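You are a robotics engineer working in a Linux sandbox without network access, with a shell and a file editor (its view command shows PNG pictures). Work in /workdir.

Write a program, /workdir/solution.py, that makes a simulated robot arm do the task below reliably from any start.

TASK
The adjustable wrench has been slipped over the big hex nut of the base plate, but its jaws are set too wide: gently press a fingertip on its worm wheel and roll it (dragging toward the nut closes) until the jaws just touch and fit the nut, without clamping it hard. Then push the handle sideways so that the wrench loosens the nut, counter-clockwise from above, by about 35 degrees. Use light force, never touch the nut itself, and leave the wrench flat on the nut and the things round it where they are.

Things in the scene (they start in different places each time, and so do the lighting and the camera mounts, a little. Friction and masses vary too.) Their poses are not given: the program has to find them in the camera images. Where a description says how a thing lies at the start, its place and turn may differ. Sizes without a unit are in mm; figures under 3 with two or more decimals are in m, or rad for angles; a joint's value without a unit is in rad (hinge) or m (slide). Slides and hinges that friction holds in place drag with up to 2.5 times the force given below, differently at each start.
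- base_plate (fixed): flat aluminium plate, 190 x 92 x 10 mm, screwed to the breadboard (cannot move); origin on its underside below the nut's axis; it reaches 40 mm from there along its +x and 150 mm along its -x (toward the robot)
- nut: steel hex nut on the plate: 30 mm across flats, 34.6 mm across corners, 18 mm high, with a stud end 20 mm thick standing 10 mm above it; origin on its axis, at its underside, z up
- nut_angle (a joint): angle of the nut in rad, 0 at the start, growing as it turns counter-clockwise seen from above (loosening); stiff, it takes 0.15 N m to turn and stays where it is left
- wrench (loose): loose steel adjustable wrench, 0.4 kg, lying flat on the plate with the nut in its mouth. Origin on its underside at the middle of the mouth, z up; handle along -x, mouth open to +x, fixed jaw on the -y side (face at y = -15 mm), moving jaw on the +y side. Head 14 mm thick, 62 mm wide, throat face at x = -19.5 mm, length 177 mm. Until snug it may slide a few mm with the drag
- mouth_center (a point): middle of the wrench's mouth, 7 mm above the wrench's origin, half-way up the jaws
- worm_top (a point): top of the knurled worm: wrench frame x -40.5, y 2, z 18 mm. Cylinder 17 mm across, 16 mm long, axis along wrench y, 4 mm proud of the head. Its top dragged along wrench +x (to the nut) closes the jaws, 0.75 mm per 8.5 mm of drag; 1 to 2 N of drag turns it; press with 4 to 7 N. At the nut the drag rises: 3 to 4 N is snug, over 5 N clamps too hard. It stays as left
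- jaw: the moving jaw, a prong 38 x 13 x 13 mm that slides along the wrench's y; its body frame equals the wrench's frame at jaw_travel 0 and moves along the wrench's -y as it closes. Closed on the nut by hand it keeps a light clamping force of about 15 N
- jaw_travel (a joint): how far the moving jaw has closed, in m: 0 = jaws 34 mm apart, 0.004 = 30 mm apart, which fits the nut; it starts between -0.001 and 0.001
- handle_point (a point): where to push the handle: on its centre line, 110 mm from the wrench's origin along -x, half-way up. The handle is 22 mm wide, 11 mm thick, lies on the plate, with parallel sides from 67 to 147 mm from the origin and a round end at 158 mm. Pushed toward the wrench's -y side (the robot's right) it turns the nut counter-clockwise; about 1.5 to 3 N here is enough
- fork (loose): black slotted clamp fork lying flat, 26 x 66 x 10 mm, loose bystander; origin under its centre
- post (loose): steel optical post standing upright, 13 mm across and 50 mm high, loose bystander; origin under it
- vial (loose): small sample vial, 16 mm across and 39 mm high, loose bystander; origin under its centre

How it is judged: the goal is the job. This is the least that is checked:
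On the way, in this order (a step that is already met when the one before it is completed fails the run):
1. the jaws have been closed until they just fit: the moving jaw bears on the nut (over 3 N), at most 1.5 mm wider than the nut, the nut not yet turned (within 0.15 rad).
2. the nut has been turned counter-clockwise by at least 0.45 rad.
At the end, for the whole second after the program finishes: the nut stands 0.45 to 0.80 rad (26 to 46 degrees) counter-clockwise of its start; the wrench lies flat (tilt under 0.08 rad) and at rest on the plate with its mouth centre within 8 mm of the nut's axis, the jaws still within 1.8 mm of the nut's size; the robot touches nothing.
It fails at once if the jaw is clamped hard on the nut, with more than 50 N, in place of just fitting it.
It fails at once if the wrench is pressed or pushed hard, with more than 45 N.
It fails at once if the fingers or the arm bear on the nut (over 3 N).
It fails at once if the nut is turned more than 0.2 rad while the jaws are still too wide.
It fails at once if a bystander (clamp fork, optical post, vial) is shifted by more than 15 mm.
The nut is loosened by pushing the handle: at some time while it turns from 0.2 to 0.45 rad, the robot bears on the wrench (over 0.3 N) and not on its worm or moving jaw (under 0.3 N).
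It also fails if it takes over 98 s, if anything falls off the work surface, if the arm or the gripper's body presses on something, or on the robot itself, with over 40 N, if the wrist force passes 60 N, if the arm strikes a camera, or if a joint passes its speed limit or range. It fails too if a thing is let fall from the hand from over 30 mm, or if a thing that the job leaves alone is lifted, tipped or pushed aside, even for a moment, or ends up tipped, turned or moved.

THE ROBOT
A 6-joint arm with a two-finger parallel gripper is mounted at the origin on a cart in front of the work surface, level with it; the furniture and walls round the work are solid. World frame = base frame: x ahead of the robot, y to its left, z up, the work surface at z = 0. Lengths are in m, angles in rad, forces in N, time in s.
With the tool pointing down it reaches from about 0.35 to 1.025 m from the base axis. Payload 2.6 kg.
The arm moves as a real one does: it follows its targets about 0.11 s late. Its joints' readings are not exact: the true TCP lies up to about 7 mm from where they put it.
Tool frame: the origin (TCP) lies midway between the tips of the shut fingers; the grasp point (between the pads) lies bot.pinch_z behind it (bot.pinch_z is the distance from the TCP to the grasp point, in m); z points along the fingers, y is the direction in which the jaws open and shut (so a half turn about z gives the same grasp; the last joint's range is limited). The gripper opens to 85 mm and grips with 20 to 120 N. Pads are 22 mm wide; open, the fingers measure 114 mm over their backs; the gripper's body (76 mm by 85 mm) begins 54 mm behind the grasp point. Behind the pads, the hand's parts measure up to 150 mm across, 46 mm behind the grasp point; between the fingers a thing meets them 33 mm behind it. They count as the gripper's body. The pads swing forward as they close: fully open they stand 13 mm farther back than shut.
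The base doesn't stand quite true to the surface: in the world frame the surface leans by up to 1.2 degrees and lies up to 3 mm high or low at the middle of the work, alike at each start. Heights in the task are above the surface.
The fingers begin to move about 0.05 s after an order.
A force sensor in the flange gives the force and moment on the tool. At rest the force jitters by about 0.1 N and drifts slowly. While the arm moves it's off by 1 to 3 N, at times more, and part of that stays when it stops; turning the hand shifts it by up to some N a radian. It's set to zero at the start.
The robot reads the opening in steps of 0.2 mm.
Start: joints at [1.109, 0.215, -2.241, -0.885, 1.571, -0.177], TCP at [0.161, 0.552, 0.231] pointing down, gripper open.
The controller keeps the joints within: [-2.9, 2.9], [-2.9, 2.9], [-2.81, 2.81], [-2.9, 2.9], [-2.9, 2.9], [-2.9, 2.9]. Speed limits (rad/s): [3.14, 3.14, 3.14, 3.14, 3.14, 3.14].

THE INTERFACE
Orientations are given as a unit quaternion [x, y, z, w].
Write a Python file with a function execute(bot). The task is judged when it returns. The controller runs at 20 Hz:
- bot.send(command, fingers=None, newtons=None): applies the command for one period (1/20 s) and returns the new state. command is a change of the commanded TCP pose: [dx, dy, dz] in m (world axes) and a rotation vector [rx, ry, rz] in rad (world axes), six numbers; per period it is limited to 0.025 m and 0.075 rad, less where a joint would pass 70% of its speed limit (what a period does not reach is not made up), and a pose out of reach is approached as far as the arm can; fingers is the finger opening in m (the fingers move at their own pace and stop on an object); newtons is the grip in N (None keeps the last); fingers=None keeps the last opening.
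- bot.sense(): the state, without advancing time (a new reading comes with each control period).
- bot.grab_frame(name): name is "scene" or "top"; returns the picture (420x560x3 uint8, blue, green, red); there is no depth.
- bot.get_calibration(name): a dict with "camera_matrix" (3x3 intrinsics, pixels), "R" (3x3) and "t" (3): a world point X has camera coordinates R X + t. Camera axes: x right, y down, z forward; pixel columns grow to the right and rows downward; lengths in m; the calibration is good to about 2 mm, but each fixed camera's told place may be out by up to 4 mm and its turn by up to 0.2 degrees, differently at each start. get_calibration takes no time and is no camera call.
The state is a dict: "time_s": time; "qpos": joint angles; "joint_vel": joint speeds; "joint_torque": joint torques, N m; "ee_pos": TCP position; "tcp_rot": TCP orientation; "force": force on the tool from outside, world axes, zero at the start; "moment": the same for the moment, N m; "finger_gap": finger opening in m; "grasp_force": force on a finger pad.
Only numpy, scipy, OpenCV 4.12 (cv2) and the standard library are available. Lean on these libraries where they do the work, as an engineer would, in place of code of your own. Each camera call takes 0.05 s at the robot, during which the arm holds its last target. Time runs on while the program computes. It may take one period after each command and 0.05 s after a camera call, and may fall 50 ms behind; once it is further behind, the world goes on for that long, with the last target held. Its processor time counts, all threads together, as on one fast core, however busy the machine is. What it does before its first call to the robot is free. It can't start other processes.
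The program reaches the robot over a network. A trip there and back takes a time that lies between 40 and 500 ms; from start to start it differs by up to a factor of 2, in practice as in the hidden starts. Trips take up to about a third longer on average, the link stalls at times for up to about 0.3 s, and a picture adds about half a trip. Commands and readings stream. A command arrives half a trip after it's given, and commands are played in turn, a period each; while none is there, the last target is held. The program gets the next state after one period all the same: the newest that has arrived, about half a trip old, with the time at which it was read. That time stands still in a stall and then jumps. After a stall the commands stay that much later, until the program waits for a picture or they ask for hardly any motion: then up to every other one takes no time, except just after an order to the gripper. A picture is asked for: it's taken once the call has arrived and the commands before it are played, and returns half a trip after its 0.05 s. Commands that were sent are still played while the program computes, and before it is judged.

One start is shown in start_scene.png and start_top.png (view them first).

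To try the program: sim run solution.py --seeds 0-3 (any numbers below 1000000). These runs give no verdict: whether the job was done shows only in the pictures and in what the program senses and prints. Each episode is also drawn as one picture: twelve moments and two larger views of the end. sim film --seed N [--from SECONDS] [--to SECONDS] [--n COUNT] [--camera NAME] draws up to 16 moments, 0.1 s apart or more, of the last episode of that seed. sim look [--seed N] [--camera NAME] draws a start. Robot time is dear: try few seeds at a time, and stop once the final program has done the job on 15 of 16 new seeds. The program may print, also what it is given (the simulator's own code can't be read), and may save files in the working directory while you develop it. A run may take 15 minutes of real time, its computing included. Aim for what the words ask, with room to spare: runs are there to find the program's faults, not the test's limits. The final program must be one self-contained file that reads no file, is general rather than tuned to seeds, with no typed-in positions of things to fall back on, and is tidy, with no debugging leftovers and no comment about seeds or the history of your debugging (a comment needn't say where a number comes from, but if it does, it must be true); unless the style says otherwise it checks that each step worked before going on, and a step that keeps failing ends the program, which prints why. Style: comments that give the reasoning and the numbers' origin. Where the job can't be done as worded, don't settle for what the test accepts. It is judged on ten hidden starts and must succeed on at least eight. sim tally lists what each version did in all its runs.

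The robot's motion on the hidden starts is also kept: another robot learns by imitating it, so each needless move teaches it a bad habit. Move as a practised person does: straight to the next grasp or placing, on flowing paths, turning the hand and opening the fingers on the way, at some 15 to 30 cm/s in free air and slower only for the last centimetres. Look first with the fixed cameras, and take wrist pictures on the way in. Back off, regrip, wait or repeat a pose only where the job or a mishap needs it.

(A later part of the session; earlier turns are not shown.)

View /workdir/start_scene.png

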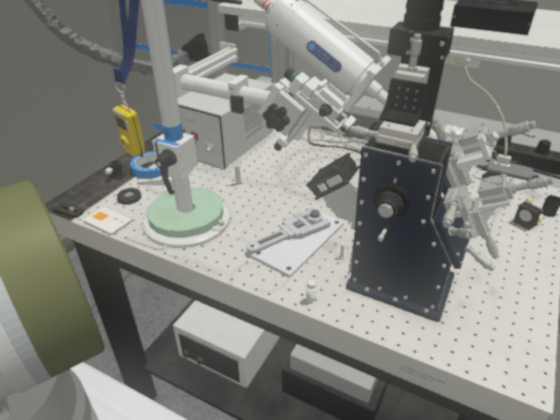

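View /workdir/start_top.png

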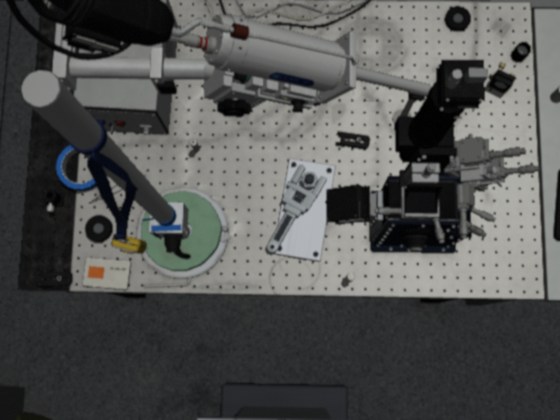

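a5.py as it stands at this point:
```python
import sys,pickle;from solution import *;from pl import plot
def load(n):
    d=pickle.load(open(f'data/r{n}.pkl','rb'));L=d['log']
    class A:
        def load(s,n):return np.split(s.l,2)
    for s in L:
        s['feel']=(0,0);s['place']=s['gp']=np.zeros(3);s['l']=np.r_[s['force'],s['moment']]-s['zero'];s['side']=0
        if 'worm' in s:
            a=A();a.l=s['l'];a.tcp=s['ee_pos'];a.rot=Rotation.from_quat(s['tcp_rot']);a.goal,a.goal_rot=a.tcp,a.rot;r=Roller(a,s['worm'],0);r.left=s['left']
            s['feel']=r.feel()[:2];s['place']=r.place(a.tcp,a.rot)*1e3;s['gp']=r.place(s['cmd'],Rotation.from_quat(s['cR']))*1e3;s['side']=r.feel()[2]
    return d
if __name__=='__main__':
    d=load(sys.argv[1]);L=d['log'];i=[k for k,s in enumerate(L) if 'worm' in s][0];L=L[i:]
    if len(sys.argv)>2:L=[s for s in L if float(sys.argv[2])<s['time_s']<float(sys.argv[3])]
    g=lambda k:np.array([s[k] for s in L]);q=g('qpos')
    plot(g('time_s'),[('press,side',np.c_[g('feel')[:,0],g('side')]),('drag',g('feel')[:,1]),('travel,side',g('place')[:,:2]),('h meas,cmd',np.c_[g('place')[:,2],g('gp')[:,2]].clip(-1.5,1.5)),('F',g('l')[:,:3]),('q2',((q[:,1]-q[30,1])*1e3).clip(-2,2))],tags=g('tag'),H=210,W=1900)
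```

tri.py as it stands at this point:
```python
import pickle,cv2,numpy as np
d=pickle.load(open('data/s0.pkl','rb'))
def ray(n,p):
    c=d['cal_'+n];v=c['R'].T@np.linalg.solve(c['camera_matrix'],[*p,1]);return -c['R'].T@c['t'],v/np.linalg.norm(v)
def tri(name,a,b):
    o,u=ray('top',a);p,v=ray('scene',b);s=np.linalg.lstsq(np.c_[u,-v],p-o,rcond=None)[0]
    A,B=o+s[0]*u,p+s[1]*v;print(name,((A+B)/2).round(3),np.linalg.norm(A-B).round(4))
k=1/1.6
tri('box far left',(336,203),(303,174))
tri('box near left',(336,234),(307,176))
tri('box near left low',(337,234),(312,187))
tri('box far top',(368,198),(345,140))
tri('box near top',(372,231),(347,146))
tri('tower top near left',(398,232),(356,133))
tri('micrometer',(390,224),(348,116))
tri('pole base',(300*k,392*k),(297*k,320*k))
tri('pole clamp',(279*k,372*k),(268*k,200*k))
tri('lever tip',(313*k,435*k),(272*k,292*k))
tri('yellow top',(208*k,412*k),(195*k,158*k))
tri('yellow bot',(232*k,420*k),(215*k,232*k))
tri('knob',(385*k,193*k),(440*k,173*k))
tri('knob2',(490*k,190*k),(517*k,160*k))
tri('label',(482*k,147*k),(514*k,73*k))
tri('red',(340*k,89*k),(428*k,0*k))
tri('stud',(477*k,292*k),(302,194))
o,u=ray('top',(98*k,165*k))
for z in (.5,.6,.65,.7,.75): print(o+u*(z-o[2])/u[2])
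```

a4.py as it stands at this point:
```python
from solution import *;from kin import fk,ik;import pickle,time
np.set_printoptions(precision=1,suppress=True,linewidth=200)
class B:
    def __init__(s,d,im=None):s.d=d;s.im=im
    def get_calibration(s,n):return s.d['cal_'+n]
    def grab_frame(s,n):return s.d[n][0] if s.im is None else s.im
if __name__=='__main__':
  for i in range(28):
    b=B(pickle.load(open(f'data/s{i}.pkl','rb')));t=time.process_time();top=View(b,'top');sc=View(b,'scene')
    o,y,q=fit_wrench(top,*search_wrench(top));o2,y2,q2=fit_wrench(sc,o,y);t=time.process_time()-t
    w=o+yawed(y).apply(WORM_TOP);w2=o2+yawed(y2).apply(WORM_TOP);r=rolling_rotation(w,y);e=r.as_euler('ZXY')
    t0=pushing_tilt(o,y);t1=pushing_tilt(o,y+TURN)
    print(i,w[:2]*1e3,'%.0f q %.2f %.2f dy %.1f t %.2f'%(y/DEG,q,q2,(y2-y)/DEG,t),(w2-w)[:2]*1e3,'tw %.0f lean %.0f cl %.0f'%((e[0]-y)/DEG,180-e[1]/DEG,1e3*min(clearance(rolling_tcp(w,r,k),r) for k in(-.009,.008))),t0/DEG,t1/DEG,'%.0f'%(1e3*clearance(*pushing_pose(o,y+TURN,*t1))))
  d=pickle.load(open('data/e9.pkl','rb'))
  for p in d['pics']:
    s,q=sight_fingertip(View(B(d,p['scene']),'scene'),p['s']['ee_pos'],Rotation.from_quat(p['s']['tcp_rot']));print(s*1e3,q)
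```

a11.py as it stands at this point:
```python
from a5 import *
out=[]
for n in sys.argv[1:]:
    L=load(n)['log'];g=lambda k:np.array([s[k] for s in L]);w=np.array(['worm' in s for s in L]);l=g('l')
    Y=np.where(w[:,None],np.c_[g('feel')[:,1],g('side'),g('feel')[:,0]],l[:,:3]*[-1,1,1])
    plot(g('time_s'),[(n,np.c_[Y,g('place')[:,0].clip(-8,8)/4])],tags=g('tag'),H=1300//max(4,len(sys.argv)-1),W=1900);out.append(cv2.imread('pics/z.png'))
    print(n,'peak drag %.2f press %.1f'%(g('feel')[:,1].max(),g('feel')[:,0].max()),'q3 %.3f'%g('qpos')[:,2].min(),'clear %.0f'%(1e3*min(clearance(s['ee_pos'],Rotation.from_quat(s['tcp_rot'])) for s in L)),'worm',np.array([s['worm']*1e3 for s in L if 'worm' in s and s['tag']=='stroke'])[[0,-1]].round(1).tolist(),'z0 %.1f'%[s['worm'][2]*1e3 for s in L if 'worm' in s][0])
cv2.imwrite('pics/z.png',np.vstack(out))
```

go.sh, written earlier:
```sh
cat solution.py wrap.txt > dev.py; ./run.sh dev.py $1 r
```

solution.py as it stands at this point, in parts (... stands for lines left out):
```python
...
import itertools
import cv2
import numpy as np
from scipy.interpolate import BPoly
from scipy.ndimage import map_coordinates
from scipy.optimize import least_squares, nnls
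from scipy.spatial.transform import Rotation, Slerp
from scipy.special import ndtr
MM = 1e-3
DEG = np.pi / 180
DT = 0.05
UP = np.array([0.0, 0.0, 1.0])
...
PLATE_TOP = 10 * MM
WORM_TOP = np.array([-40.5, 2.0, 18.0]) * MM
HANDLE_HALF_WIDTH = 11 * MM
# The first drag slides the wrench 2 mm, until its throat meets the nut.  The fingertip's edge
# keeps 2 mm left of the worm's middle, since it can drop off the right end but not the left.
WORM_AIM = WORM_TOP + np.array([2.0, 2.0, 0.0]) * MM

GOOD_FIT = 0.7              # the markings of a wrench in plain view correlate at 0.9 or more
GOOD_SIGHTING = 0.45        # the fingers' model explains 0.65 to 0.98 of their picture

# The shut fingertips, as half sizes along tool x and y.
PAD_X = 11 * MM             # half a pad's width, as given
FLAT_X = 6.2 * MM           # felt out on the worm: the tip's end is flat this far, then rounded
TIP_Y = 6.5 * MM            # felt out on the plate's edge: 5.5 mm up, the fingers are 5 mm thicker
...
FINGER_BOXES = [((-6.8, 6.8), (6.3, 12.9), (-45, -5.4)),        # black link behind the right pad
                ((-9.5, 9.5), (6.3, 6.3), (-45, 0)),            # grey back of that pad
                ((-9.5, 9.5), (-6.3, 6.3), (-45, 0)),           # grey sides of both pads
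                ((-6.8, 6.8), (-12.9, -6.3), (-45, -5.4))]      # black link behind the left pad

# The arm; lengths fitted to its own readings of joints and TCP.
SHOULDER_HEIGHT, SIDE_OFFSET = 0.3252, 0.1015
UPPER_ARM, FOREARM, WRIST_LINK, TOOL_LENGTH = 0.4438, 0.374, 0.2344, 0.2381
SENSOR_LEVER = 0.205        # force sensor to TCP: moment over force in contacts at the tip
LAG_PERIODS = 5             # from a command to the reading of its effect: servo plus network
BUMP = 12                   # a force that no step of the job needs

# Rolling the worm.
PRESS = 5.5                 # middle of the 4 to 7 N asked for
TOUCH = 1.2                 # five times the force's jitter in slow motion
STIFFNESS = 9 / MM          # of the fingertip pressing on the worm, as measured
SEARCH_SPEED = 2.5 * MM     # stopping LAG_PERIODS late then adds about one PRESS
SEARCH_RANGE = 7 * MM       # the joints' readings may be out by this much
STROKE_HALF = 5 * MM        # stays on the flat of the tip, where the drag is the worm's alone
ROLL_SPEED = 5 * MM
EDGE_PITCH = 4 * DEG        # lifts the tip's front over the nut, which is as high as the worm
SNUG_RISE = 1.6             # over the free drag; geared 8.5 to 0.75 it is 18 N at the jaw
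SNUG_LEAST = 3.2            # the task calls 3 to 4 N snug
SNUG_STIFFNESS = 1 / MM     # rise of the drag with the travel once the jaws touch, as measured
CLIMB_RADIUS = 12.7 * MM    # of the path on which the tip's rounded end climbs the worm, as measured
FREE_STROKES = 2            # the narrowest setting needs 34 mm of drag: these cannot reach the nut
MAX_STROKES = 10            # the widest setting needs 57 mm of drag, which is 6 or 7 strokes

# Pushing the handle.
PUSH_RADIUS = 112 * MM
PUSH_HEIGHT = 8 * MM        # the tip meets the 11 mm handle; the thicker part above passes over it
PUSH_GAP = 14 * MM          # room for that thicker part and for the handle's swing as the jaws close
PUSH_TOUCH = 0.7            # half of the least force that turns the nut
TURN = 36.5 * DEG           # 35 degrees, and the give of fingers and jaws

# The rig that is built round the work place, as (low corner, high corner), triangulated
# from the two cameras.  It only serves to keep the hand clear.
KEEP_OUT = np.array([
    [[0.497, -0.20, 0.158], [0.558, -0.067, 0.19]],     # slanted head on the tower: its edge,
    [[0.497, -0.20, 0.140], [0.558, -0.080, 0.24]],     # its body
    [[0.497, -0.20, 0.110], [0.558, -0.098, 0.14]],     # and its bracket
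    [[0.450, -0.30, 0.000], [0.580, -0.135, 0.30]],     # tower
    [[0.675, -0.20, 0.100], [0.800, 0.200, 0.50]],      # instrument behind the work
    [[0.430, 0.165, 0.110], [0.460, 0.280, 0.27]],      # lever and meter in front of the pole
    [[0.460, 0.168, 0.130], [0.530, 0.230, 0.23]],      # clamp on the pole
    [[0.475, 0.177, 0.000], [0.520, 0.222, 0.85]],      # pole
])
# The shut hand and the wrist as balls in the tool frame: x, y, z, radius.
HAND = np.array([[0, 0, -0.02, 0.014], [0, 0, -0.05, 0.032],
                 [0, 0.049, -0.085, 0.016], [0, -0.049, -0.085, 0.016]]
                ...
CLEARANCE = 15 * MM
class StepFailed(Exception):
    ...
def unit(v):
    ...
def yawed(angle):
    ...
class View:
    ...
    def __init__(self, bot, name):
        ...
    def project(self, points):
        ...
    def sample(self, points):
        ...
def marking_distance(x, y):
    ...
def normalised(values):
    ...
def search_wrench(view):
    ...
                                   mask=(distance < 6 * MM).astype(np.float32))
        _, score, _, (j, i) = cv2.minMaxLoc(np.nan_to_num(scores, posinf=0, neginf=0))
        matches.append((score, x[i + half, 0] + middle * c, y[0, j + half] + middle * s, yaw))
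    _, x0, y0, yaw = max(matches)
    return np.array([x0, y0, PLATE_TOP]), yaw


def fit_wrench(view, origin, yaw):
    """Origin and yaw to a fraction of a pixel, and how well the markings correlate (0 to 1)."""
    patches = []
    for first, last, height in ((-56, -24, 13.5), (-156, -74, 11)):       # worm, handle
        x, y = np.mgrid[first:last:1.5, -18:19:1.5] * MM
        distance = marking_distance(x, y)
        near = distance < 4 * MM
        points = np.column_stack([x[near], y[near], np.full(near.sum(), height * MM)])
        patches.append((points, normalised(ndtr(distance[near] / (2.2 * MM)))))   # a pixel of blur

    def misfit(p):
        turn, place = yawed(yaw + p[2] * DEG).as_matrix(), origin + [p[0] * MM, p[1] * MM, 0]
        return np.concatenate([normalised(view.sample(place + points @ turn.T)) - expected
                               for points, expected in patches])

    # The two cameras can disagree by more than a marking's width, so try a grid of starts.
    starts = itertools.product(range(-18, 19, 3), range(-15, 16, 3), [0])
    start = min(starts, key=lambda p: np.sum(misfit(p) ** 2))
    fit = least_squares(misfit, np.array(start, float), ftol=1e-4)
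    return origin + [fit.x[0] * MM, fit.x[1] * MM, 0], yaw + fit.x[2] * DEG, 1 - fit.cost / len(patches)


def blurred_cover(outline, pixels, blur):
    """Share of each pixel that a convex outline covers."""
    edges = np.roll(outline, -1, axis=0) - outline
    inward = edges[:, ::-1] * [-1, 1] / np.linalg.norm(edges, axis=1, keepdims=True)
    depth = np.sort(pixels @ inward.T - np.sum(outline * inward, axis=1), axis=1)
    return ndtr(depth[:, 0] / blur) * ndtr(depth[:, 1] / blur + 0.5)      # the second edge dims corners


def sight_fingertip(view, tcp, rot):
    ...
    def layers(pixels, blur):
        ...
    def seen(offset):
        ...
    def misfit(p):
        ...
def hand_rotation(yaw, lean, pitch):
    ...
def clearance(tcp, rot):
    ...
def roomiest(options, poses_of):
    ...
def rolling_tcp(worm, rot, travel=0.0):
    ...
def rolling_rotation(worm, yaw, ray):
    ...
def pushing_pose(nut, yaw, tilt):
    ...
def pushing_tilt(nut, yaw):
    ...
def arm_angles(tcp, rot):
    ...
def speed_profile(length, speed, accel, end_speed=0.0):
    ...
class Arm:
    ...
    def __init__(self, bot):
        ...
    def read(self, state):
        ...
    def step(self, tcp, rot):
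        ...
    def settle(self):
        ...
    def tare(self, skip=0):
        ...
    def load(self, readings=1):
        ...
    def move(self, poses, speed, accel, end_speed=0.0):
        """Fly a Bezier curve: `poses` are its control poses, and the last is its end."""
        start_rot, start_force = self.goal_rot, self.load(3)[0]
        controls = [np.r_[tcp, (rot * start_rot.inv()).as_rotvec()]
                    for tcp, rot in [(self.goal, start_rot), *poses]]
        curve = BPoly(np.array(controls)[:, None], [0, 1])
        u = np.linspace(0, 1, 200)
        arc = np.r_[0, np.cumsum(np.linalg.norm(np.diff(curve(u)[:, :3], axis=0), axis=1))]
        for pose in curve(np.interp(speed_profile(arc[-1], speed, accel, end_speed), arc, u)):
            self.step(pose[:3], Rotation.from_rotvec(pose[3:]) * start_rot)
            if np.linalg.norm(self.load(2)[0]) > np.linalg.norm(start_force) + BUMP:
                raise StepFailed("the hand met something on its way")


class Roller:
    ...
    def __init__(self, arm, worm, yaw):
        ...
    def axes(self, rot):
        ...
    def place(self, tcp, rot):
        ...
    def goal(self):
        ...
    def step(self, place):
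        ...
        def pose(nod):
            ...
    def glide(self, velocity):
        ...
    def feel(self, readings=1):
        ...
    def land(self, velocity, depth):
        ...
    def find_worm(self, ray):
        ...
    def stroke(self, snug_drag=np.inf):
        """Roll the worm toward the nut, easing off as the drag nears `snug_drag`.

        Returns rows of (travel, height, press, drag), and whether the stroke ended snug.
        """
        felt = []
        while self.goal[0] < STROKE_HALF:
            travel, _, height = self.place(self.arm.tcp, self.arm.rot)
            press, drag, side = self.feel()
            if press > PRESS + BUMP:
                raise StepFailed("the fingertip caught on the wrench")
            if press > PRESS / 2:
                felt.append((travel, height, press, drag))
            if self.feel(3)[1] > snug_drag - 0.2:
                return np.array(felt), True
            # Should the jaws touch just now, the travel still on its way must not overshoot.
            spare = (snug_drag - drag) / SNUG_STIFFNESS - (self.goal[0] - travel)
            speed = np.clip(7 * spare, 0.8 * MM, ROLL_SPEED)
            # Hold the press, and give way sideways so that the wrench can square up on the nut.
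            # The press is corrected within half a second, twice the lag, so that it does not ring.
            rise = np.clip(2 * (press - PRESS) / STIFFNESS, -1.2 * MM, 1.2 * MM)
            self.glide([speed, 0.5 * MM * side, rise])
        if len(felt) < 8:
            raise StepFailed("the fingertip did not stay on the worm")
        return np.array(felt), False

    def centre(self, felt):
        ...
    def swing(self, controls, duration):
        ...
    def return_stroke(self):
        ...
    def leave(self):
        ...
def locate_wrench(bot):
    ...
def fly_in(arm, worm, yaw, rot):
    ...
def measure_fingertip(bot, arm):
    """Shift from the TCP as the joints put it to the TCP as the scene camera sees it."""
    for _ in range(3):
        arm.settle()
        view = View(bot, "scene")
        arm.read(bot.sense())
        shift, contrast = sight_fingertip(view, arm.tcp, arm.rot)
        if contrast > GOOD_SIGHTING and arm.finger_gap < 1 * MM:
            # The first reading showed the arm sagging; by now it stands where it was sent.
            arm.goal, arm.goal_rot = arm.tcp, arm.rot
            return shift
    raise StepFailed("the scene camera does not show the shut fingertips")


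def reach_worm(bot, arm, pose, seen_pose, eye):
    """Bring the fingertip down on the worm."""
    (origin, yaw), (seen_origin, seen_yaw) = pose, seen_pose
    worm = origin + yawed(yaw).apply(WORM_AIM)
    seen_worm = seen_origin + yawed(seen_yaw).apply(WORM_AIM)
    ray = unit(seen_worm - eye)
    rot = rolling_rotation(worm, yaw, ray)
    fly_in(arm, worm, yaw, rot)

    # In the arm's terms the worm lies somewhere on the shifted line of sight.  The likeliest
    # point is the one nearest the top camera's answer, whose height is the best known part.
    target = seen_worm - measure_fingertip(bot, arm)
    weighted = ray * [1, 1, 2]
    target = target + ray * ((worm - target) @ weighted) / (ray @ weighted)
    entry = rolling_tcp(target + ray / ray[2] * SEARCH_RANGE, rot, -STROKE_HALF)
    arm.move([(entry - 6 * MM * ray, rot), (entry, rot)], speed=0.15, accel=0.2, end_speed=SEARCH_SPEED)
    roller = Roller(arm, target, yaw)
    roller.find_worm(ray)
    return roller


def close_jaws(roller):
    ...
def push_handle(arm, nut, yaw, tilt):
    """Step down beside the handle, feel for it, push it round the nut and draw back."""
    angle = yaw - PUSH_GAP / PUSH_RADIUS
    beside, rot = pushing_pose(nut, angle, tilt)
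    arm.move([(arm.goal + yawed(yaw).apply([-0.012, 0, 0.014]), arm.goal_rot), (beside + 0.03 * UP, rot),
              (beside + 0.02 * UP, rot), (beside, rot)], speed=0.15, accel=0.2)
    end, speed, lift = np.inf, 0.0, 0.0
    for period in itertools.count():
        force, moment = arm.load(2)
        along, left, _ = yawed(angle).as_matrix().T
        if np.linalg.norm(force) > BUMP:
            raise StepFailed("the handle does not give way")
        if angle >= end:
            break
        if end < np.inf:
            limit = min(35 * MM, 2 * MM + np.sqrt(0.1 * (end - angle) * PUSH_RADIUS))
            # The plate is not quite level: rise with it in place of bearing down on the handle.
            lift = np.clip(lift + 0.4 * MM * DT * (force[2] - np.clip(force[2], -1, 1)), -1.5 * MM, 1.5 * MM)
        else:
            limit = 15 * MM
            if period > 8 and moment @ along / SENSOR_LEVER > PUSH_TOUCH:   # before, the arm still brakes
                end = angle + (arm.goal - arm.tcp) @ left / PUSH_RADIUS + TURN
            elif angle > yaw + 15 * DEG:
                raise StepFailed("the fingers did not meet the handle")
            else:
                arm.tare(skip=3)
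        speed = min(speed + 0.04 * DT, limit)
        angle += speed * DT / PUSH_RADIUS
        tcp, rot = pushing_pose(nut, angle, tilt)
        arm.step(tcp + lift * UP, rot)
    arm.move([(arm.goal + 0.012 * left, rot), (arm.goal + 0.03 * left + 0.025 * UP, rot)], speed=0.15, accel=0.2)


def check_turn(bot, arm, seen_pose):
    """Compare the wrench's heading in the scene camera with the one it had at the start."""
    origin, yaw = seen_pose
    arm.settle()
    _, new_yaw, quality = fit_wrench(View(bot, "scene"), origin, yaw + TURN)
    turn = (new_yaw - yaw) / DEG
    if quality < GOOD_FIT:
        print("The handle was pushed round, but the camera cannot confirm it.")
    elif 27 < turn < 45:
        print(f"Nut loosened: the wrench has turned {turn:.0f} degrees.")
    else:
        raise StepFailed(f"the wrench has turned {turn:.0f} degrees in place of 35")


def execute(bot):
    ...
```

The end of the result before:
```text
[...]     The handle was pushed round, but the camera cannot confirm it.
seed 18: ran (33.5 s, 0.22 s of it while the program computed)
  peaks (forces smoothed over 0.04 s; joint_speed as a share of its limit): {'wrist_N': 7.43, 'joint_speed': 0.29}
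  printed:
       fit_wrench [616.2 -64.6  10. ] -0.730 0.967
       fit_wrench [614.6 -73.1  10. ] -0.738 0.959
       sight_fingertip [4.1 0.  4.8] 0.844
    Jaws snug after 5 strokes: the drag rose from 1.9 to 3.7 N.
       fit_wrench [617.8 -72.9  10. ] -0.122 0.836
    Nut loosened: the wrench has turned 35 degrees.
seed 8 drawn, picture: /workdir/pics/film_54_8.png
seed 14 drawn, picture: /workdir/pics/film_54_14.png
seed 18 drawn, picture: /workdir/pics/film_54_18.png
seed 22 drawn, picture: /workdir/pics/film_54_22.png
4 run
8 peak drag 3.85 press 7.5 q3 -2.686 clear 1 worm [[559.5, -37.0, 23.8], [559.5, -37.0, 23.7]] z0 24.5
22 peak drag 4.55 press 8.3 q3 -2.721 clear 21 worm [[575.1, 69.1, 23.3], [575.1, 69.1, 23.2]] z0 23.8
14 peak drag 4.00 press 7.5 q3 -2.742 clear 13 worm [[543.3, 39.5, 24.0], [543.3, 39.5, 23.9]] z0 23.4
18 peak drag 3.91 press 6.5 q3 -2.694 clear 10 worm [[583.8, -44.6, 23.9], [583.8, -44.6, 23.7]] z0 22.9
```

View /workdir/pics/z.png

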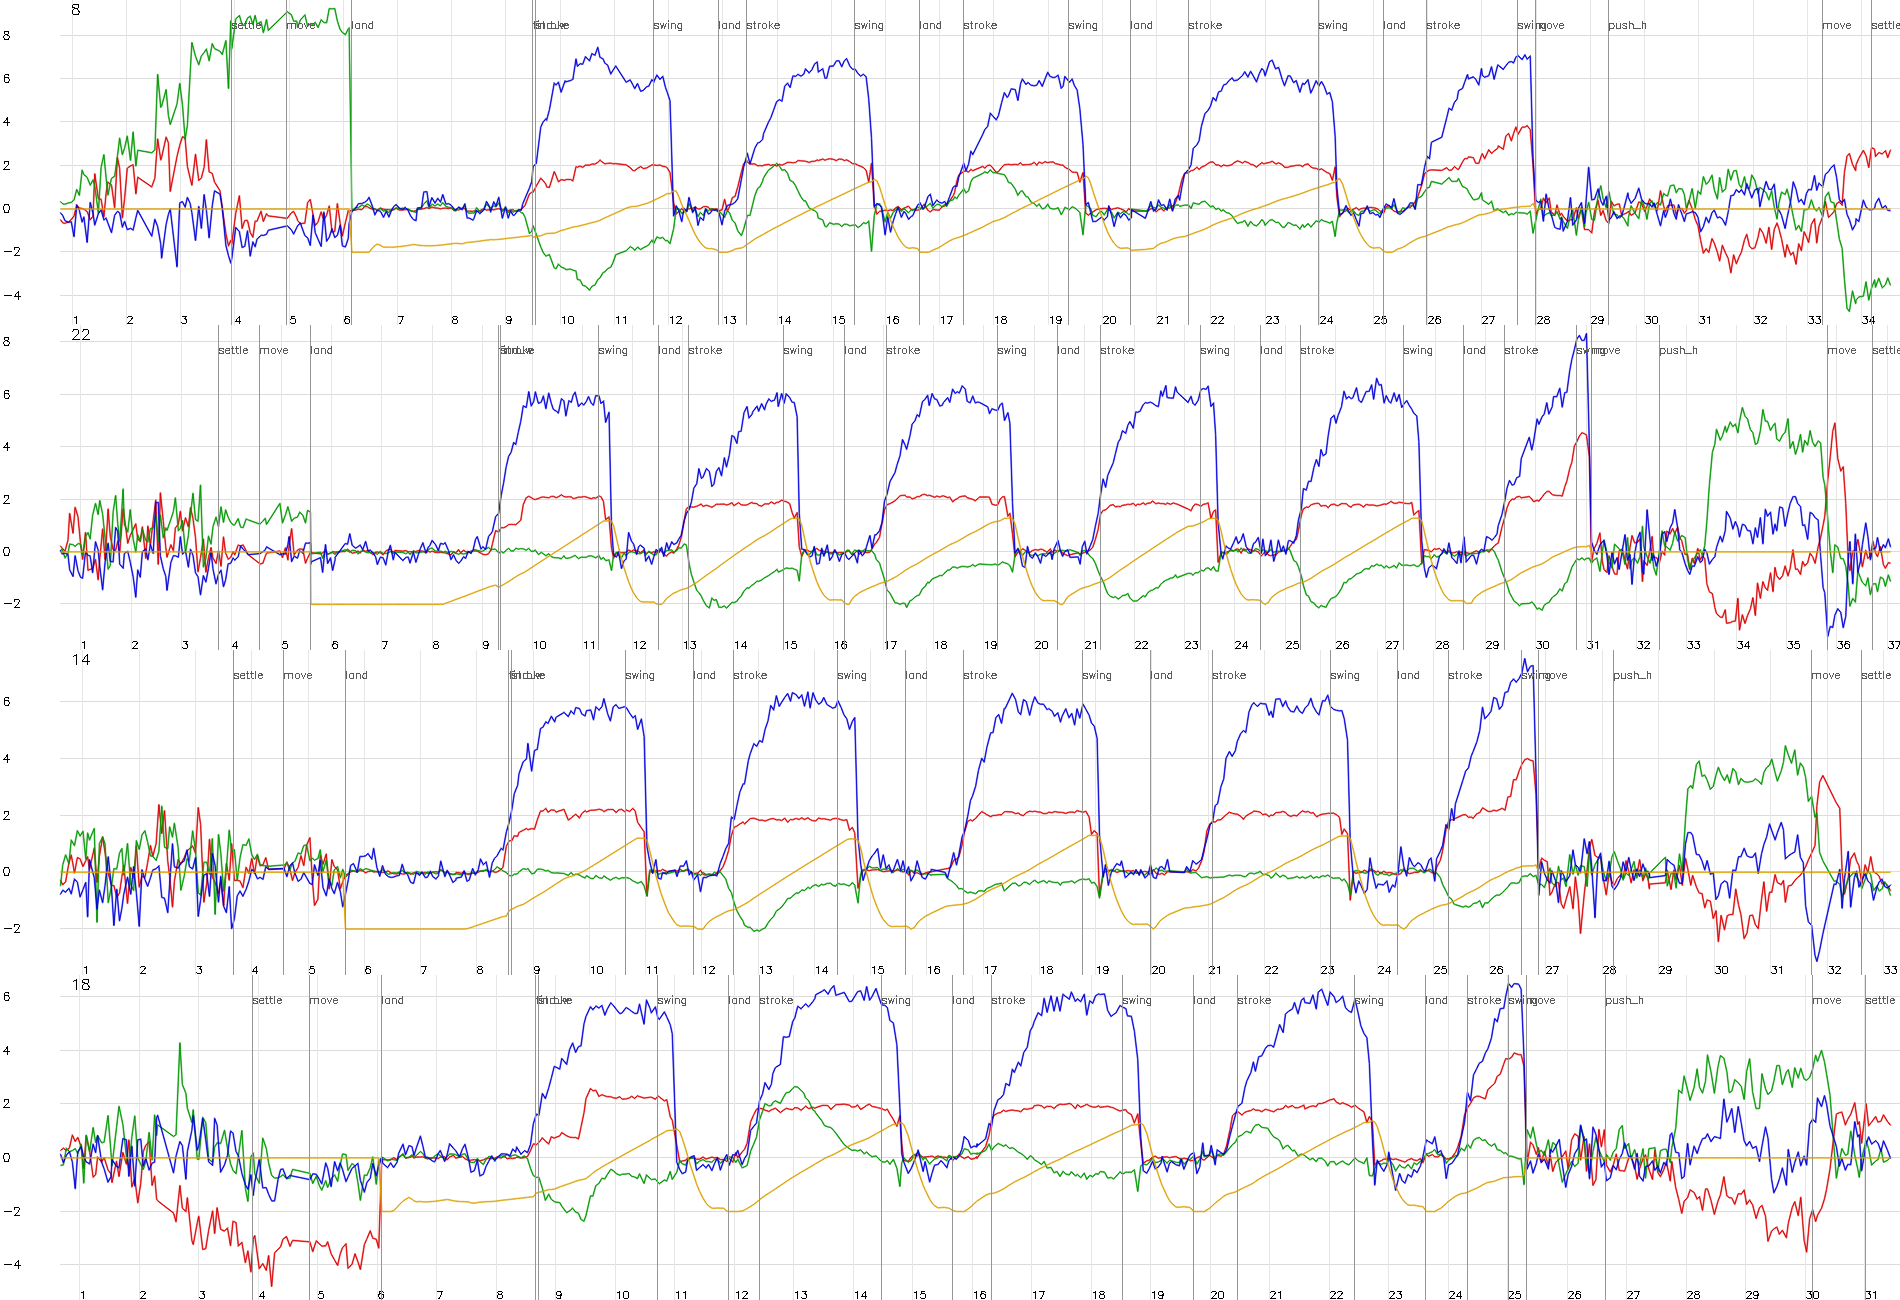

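```bash
cd /workdir; cat > a13.py <<'E'
from a5 import *
O=[]
for n in sys.argv[1:]:
    d=load(n);L=d['log'];r=[]
    for k,G in itertools.groupby(L,lambda s:'roll' if s['tag'] in('stroke','swing','land','find_worm') else s['tag']):
        c=[clearance(s['ee_pos']+[.002,.003,.004],Rotation.from_quat(s['tcp_rot'])) for s in G];r.append('%s %.0f@%d/%d'%(k,min(c)*1e3,np.argmin(c),len(c)))
    print(n,*r,sep=' | ');O.append(cv2.resize(d['pics'][-2][1][150:300,200:360],None,fx=2.9,fy=2.9,interpolation=cv2.INTER_CUBIC))
O+=[O[0]*0]*(-len(O)%4);cv2.imwrite('pics/z2.png',np.vstack([np.hstack(O[i:i+4]) for i in range(0,len(O),4)]))
E
python3 a13.py 8 22 14 18 11 27
```

View /workdir/pics/z2.png

```text
8 | move 32@52/64 | settle 42@3/14 | move 13@23/24 | roll -1@268/436 | move 8@0/27 | push_handle 17@78/79 | move 14@4/18 | settle 25@4/8
22 | move 36@62/63 | settle 28@12/13 | move 28@1/21 | roll 32@124/510 | move 16@22/27 | push_handle 20@3/67 | move 42@3/18 | settle 56@0/8
14 | move 47@44/62 | settle 42@12/13 | move 42@4/22 | roll 53@0/424 | move 37@25/27 | push_handle 24@69/70 | move 15@8/18 | settle 30@4/11
18 | move 30@52/65 | settle 39@2/14 | move 10@21/24 | roll 10@330/385 | move 14@1/27 | push_handle 16@68/69 | move 13@4/18 | settle 20@4/9
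11 | move 46@50/63 | settle 23@11/12 | move 11@22/23 | roll 11@0/360 | move 18@10/27 | push_handle 19@79/80 | move 14@5/18 | settle 27@2/7
27 | move 33@62/63 | settle 33@0/14 | move 16@19/22 | roll 17@0/456 | move 23@5/28 | push_handle 15@76/77 | move 11@9/18 | settle 15@0/11
```

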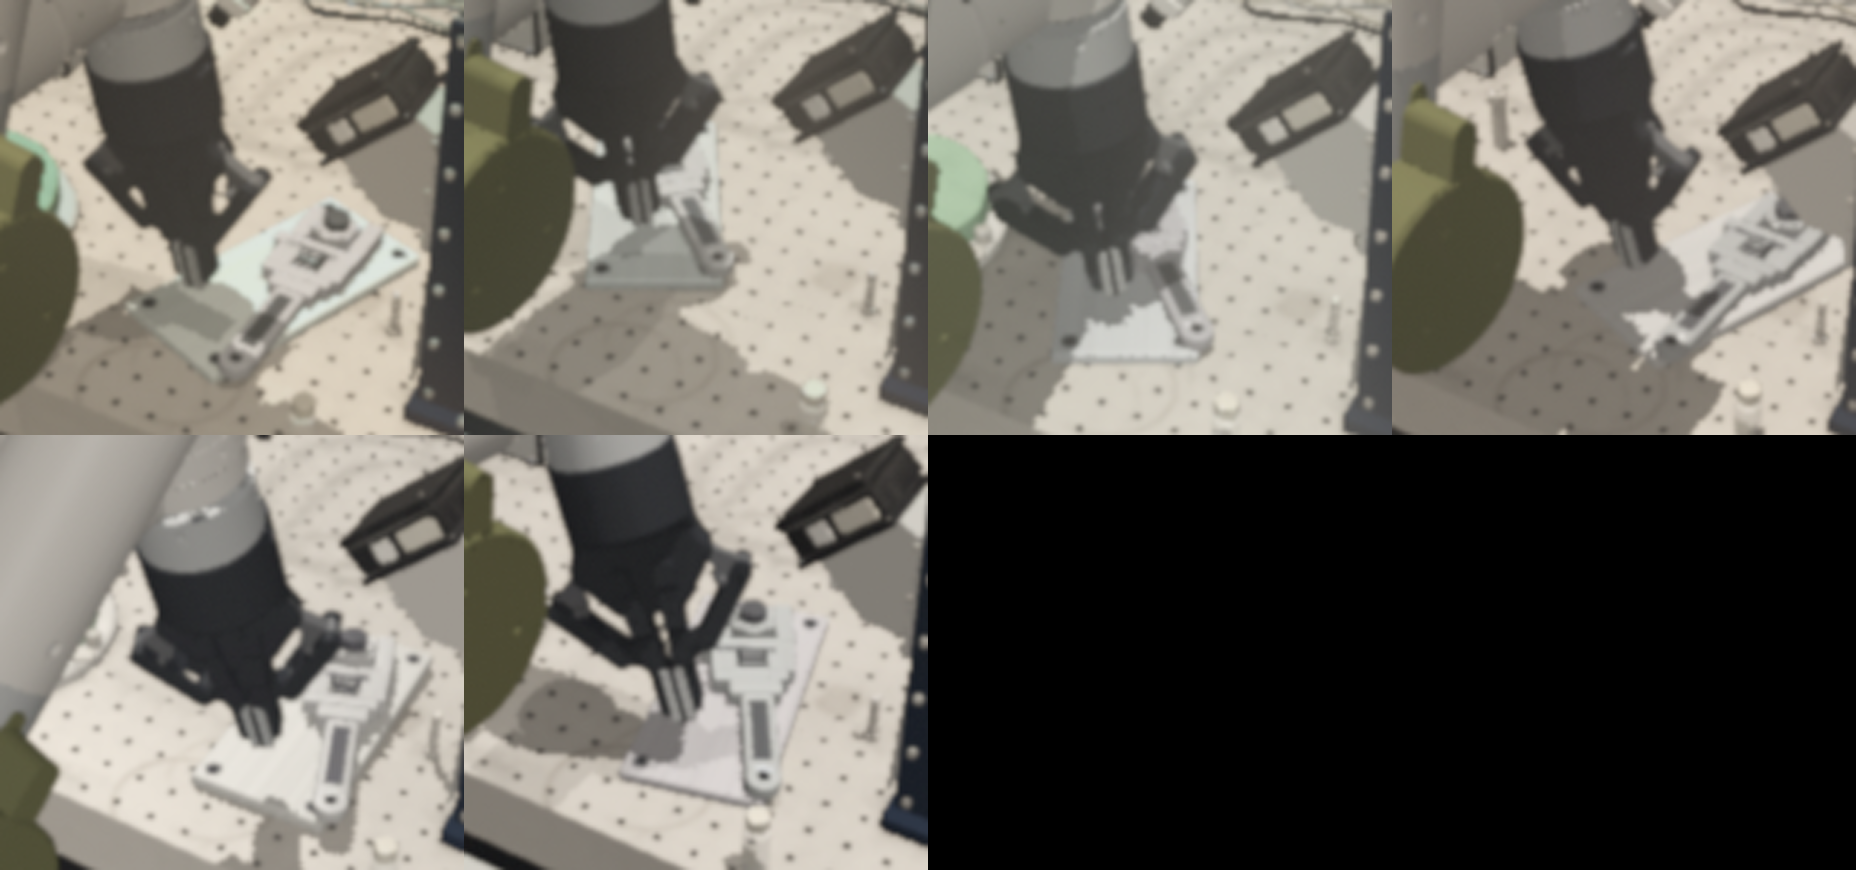

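```bash
cd /workdir; cat >> tri.py <<'E'
tri('green',(405*k,140*k),(463*k,106*k))
tri('mount',(352*k,150*k),(446*k,122*k))
tri('mount2',(418*k,158*k),(487*k,122*k))
E
python3 tri.py | tail -3; python3 - <<'E'
s=open('solution.py').read()
def rep(a,b):
    global s
    assert a in s,a
    s=s.replace(a,b)
def between(a,b,new):
    global s
    i=s.index(a);j=s.index(b,i);s=s[:i]+new+s[j:]
between("def fit_wrench","def blurred_cover",'''def marking_patch(first, last, height):
    """Points on and round the markings between two x (all in mm), and their expected shades."""
    x, y = np.mgrid[first:last:1.5, -18:19:1.5] * MM
    distance = marking_distance(x, y)
    near = distance < 4 * MM
    points = np.column_stack([x[near], y[near], np.full(near.sum(), height * MM)])
    return points, normalised(ndtr(distance[near] / (2.2 * MM)))        # a pixel of blur


WORM_PATCH, HANDLE_PATCH = marking_patch(-56, -24, 13.5), marking_patch(-156, -74, 11)


def fit_wrench(view, origin, yaw):
    """Origin and yaw to a fraction of a pixel, and how well the markings correlate (0 to 1)."""
    def misfit(p):
        turn, place = yawed(yaw + p[2] * DEG).as_matrix(), origin + [p[0] * MM, p[1] * MM, 0]
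        return np.concatenate([normalised(view.sample(place + points @ turn.T)) - expected
                               for points, expected in (WORM_PATCH, HANDLE_PATCH)])

    # The two cameras can disagree by more than a marking's width, so try a grid of starts.
    starts = itertools.product(range(-18, 19, 3), range(-15, 16, 3), [0])
    start = min(starts, key=lambda p: np.sum(misfit(p) ** 2))
    fit = least_squares(misfit, np.array(start, float), ftol=1e-4)
    return origin + [fit.x[0] * MM, fit.x[1] * MM, 0], yaw + fit.x[2] * DEG, 1 - fit.cost / 2


def sight_turn(view, origin, yaw):
    """Correlation and angle of the handle's best match round the nut; the hand may hide the rest."""
    points, expected = HANDLE_PATCH

    def match(turn, slide):
        return expected @ normalised(view.sample(origin + yawed(yaw + turn).apply(points + [slide, 0, 0])))

    return max((match(turn, slide), turn)
               for turn in np.arange(-5, 60, 0.5) * DEG for slide in np.array([0, 2, 4]) * MM)


''')
rep('''    origin, yaw = seen_pose
    arm.settle()
    _, new_yaw, quality = fit_wrench(View(bot, "scene"), origin, yaw + TURN)
    turn = (new_yaw - yaw) / DEG
    if quality < GOOD_FIT:''','''    arm.settle()
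    quality, turn = sight_turn(View(bot, "scene"), *seen_pose)
    turn /= DEG
    if quality < GOOD_FIT:''')
rep("GOOD_FIT = 0.7 ","GOOD_FIT = 0.6 ")
rep("BUMP = 12                   # a force that no step of the job needs","BUMP = 10                   # a jump in the force that no step of the job explains")
rep("start_rot, start_force = self.goal_rot, self.load(3)[0]","start_rot = self.goal_rot")
rep("            if np.linalg.norm(self.load(2)[0]) > np.linalg.norm(start_force) + BUMP:","            # The sensor's zero wanders by several N as the hand turns: compare with the last second.\n            if np.linalg.norm(self.load()[0] - self.load(20)[0]) > BUMP:")
rep("if np.linalg.norm(force) > BUMP:","if np.linalg.norm(force) > PUSH_MOST:")
rep("TURN = 36.5 * DEG           # 35 degrees, and the give of fingers and jaws","PUSH_MOST = 16              # twice what the stiffest nut takes\nTURN = 36 * DEG             # 35 degrees, and the give of fingers and jaws")
rep("SNUG_STIFFNESS = 1 / MM     #","SNUG_STIFFNESS = 1.2 / MM   #")
rep("SNUG_RISE = 1.6             # over the free drag; geared 8.5 to 0.75 it is 18 N","SNUG_RISE = 1.6             # over the free drag; geared 8.5 to 0.75 it is 18 N")
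rep("if self.feel(3)[1] > snug_drag - 0.2:","if self.feel(2)[1] > snug_drag - 0.25:")
rep("0.8 * MM, ROLL_SPEED)","0.5 * MM, ROLL_SPEED)")
rep("    arm.move([(arm.goal + 0.012 * left, rot), (arm.goal + 0.03 * left + 0.025 * UP, rot)], speed=0.15, accel=0.2)",
"""    # Leave sideways before rising, or the pad's friction would lift the handle.
    aside = arm.goal + 0.025 * left
    arm.move([(aside, rot), (aside, rot), (aside + 0.005 * left + 0.02 * UP, rot)], speed=0.15, accel=0.15)""")
rep("""    arm.move([(entry - 6 * MM * ray, rot)""","""    rot = Rotation.from_rotvec([0, -1.4 * DEG, 0]) * rot        # the glide nods it forward again
    arm.move([(entry - 6 * MM * ray, rot)""")
rep("    [[0.675, -0.20, 0.100], [0.800, 0.200, 0.50]],      # instrument behind the work","    [[0.680, -0.20, 0.100], [0.800, 0.200, 0.50]],      # instrument behind the work")
open('solution.py','w').write(s)
w=open('wrap.txt').read()
w=w.replace("p.grab_frame('scene');p.grab_frame('top');","""p.grab_frame('scene');st=bot.sense();R=Rotation.from_quat(st['tcp_rot']);a=Arm(bot)
        a.move([([.43,.04,.07],hand_rotation(0,0,0)),([.40,.05,.25],hand_rotation(0,0,0)),([.27,.30,.28],hand_rotation(.7,0,0))],.25,.4);a.settle();p.grab_frame('top');""")
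open('wrap.txt','w').write(w)
E
cat > a14.py <<'E'
from a5 import *;from a4 import B
O=[]
for n in sys.argv[1:]:
    d=load(n);o_=[];Y=[];J=[]
    for im in (d['pics'][0][1],d['pics'][-1][1]):
        v=View(B(d,im),'top');o,y,q=fit_wrench(v,*search_wrench(v));Y.append(y)
        a,b=np.mgrid[30:-55:-.25,40:-37:-.25]*MM;P=v.project(o+np.dstack([a,b,a*0+.014])@yawed(y).as_matrix().T).astype('f4')
        g=cv2.remap(im,P[...,0],P[...,1],cv2.INTER_LANCZOS4);g=cv2.normalize(g,None,0,255,32)
        for yy in(-15,15,28):cv2.line(g,((40-yy)*4,20),((40-yy)*4,70),(0,0,255))
        o_.append(g)
    print(n,'turn by top camera %.1f'%((Y[1]-Y[0])/DEG));O.append(np.vstack(o_))
cv2.imwrite('pics/z2.png',np.hstack(O))
E
S="8 11 22 1 20 23"; sh go.sh 8,11,22,1,20,23 | grep -v "fit_wr\|drawn"; python3 a13.py $S; python3 a11.py $S; python3 a14.py $S
```

View /workdir/pics/z.png

View /workdir/pics/z2.png

```text
green [0.723 0.071 0.254] 0.0029
mount [0.732 0.116 0.221] 0.0236
mount2 [0.717 0.048 0.237] 0.0213
seed 8: ran (41.83 s, 0.22 s of it while the program computed)
  peaks (forces smoothed over 0.04 s; joint_speed as a share of its limit): {'wrist_N': 7.62, 'joint_speed': 0.39}
  printed:
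       sight_fingertip [4.7 2.8 7.6] 0.917
    Jaws snug after 5 strokes: the drag rose from 1.8 to 3.1 N.
    Nut loosened: the wrench has turned 38 degrees.
seed 11: ran (34.08 s, 0.21 s of it while the program computed)
  peaks (forces smoothed over 0.04 s; joint_speed as a share of its limit): {'wrist_N': 6.93, 'joint_speed': 0.48}
  printed:
       sight_fingertip [0.4 3.1 2.5] 0.948
    Jaws snug after 3 strokes: the drag rose from 1.7 to 3.1 N.
    Nut loosened: the wrench has turned 39 degrees.
seed 22: ran (42.68 s, 0.22 s of it while the program computed)
  peaks (forces smoothed over 0.04 s; joint_speed as a share of its limit): {'wrist_N': 8.27, 'joint_speed': 0.38}
  printed:
       sight_fingertip [0.6 2.9 2.5] 0.892
    Jaws snug after 6 strokes: the drag rose from 1.8 to 3.8 N.
    Nut loosened: the wrench has turned 32 degrees.
seed 1: ran (39.8 s, 0.21 s of it while the program computed)
  peaks (forces smoothed over 0.04 s; joint_speed as a share of its limit): {'wrist_N': 8.39, 'joint_speed': 0.46}
  printed:
       sight_fingertip [3.9 1.2 5.3] 0.927
    Jaws snug after 5 strokes: the drag rose from 1.8 to 3.3 N.
    Nut loosened: the wrench has turned 36 degrees.
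seed 20: ran (34.59 s, 0.22 s of it while the program computed)
  peaks (forces smoothed over 0.04 s; joint_speed as a share of its limit): {'wrist_N': 7.78, 'joint_speed': 0.37}
  printed:
       sight_fingertip [4.3 1.4 6.1] 0.817
    Jaws snug after 4 strokes: the drag rose from 1.8 to 3.4 N.
    Nut loosened: the wrench has turned 34 degrees.
seed 23: ran (35.61 s, 0.21 s of it while the program computed)
  peaks (forces smoothed over 0.04 s; joint_speed as a share of its limit): {'wrist_N': 8.0, 'joint_speed': 0.44}
  printed:
       sight_fingertip [2.6 2.5 4.6] 0.948
    Jaws snug after 4 strokes: the drag rose from 2.1 to 3.5 N.
    Nut loosened: the wrench has turned 37 degrees.
6 run
8 | move 32@52/64 | settle 42@3/14 | move 14@23/24 | roll 14@0/477 | move 19@4/27 | push_handle 18@76/77 | move 16@4/21 | settle 29@5/6
11 | move 45@50/63 | settle 22@11/12 | move 11@23/24 | roll 11@0/324 | move 17@12/28 | push_handle 16@79/80 | move 13@5/21 | settle 25@4/6
22 | move 36@62/63 | settle 28@12/13 | move 28@11/21 | roll 30@127/526 | move 16@22/27 | push_handle 20@3/65 | move 43@4/21 | settle 60@4/8
1 | move 30@63/64 | settle 30@0/13 | move 10@19/23 | roll 12@12/442 | move 18@4/27 | push_handle 12@71/72 | move 8@7/21 | settle 18@4/9
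20 | move 31@51/63 | settle 42@11/12 | move 41@4/21 | roll 49@217/354 | move 15@25/27 | push_handle 13@7/68 | move 50@9/21 | settle 53@10/12
23 | move 49@50/61 | settle 54@13/14 | move 43@19/22 | roll 43@11/365 | move 31@27/28 | push_handle 32@0/77 | move 49@7/21 | settle 62@4/6
8 peak drag 3.31 press 7.5 q3 -2.686 clear 14 worm [[559.3, -37.1, 23.9], [559.3, -37.1, 23.8]] z0 24.5
11 peak drag 3.11 press 6.9 q3 -2.739 clear 10 worm [[541.4, -36.4, 24.7], [541.4, -36.4, 24.3]] z0 26.3
22 peak drag 4.19 press 8.0 q3 -2.721 clear 21 worm [[575.1, 69.1, 23.3], [575.1, 69.1, 23.2]] z0 23.8
1 peak drag 4.13 press 7.5 q3 -2.729 clear 6 worm [[559.7, -17.1, 23.9], [559.7, -17.1, 23.8]] z0 24.3
20 peak drag 3.67 press 7.0 q3 -2.710 clear 16 worm [[575.4, 44.5, 23.5], [575.4, 44.5, 23.5]] z0 24.6
23 peak drag 3.90 press 7.2 q3 -2.754 clear 35 worm [[502.7, 17.5, 24.6], [502.7, 17.5, 24.7]] z0 24.5
8 turn by top camera 38.7
11 turn by top camera 39.2
22 turn by top camera 33.1
1 turn by top camera 36.1
20 turn by top camera 34.7
23 turn by top camera 37.8
```

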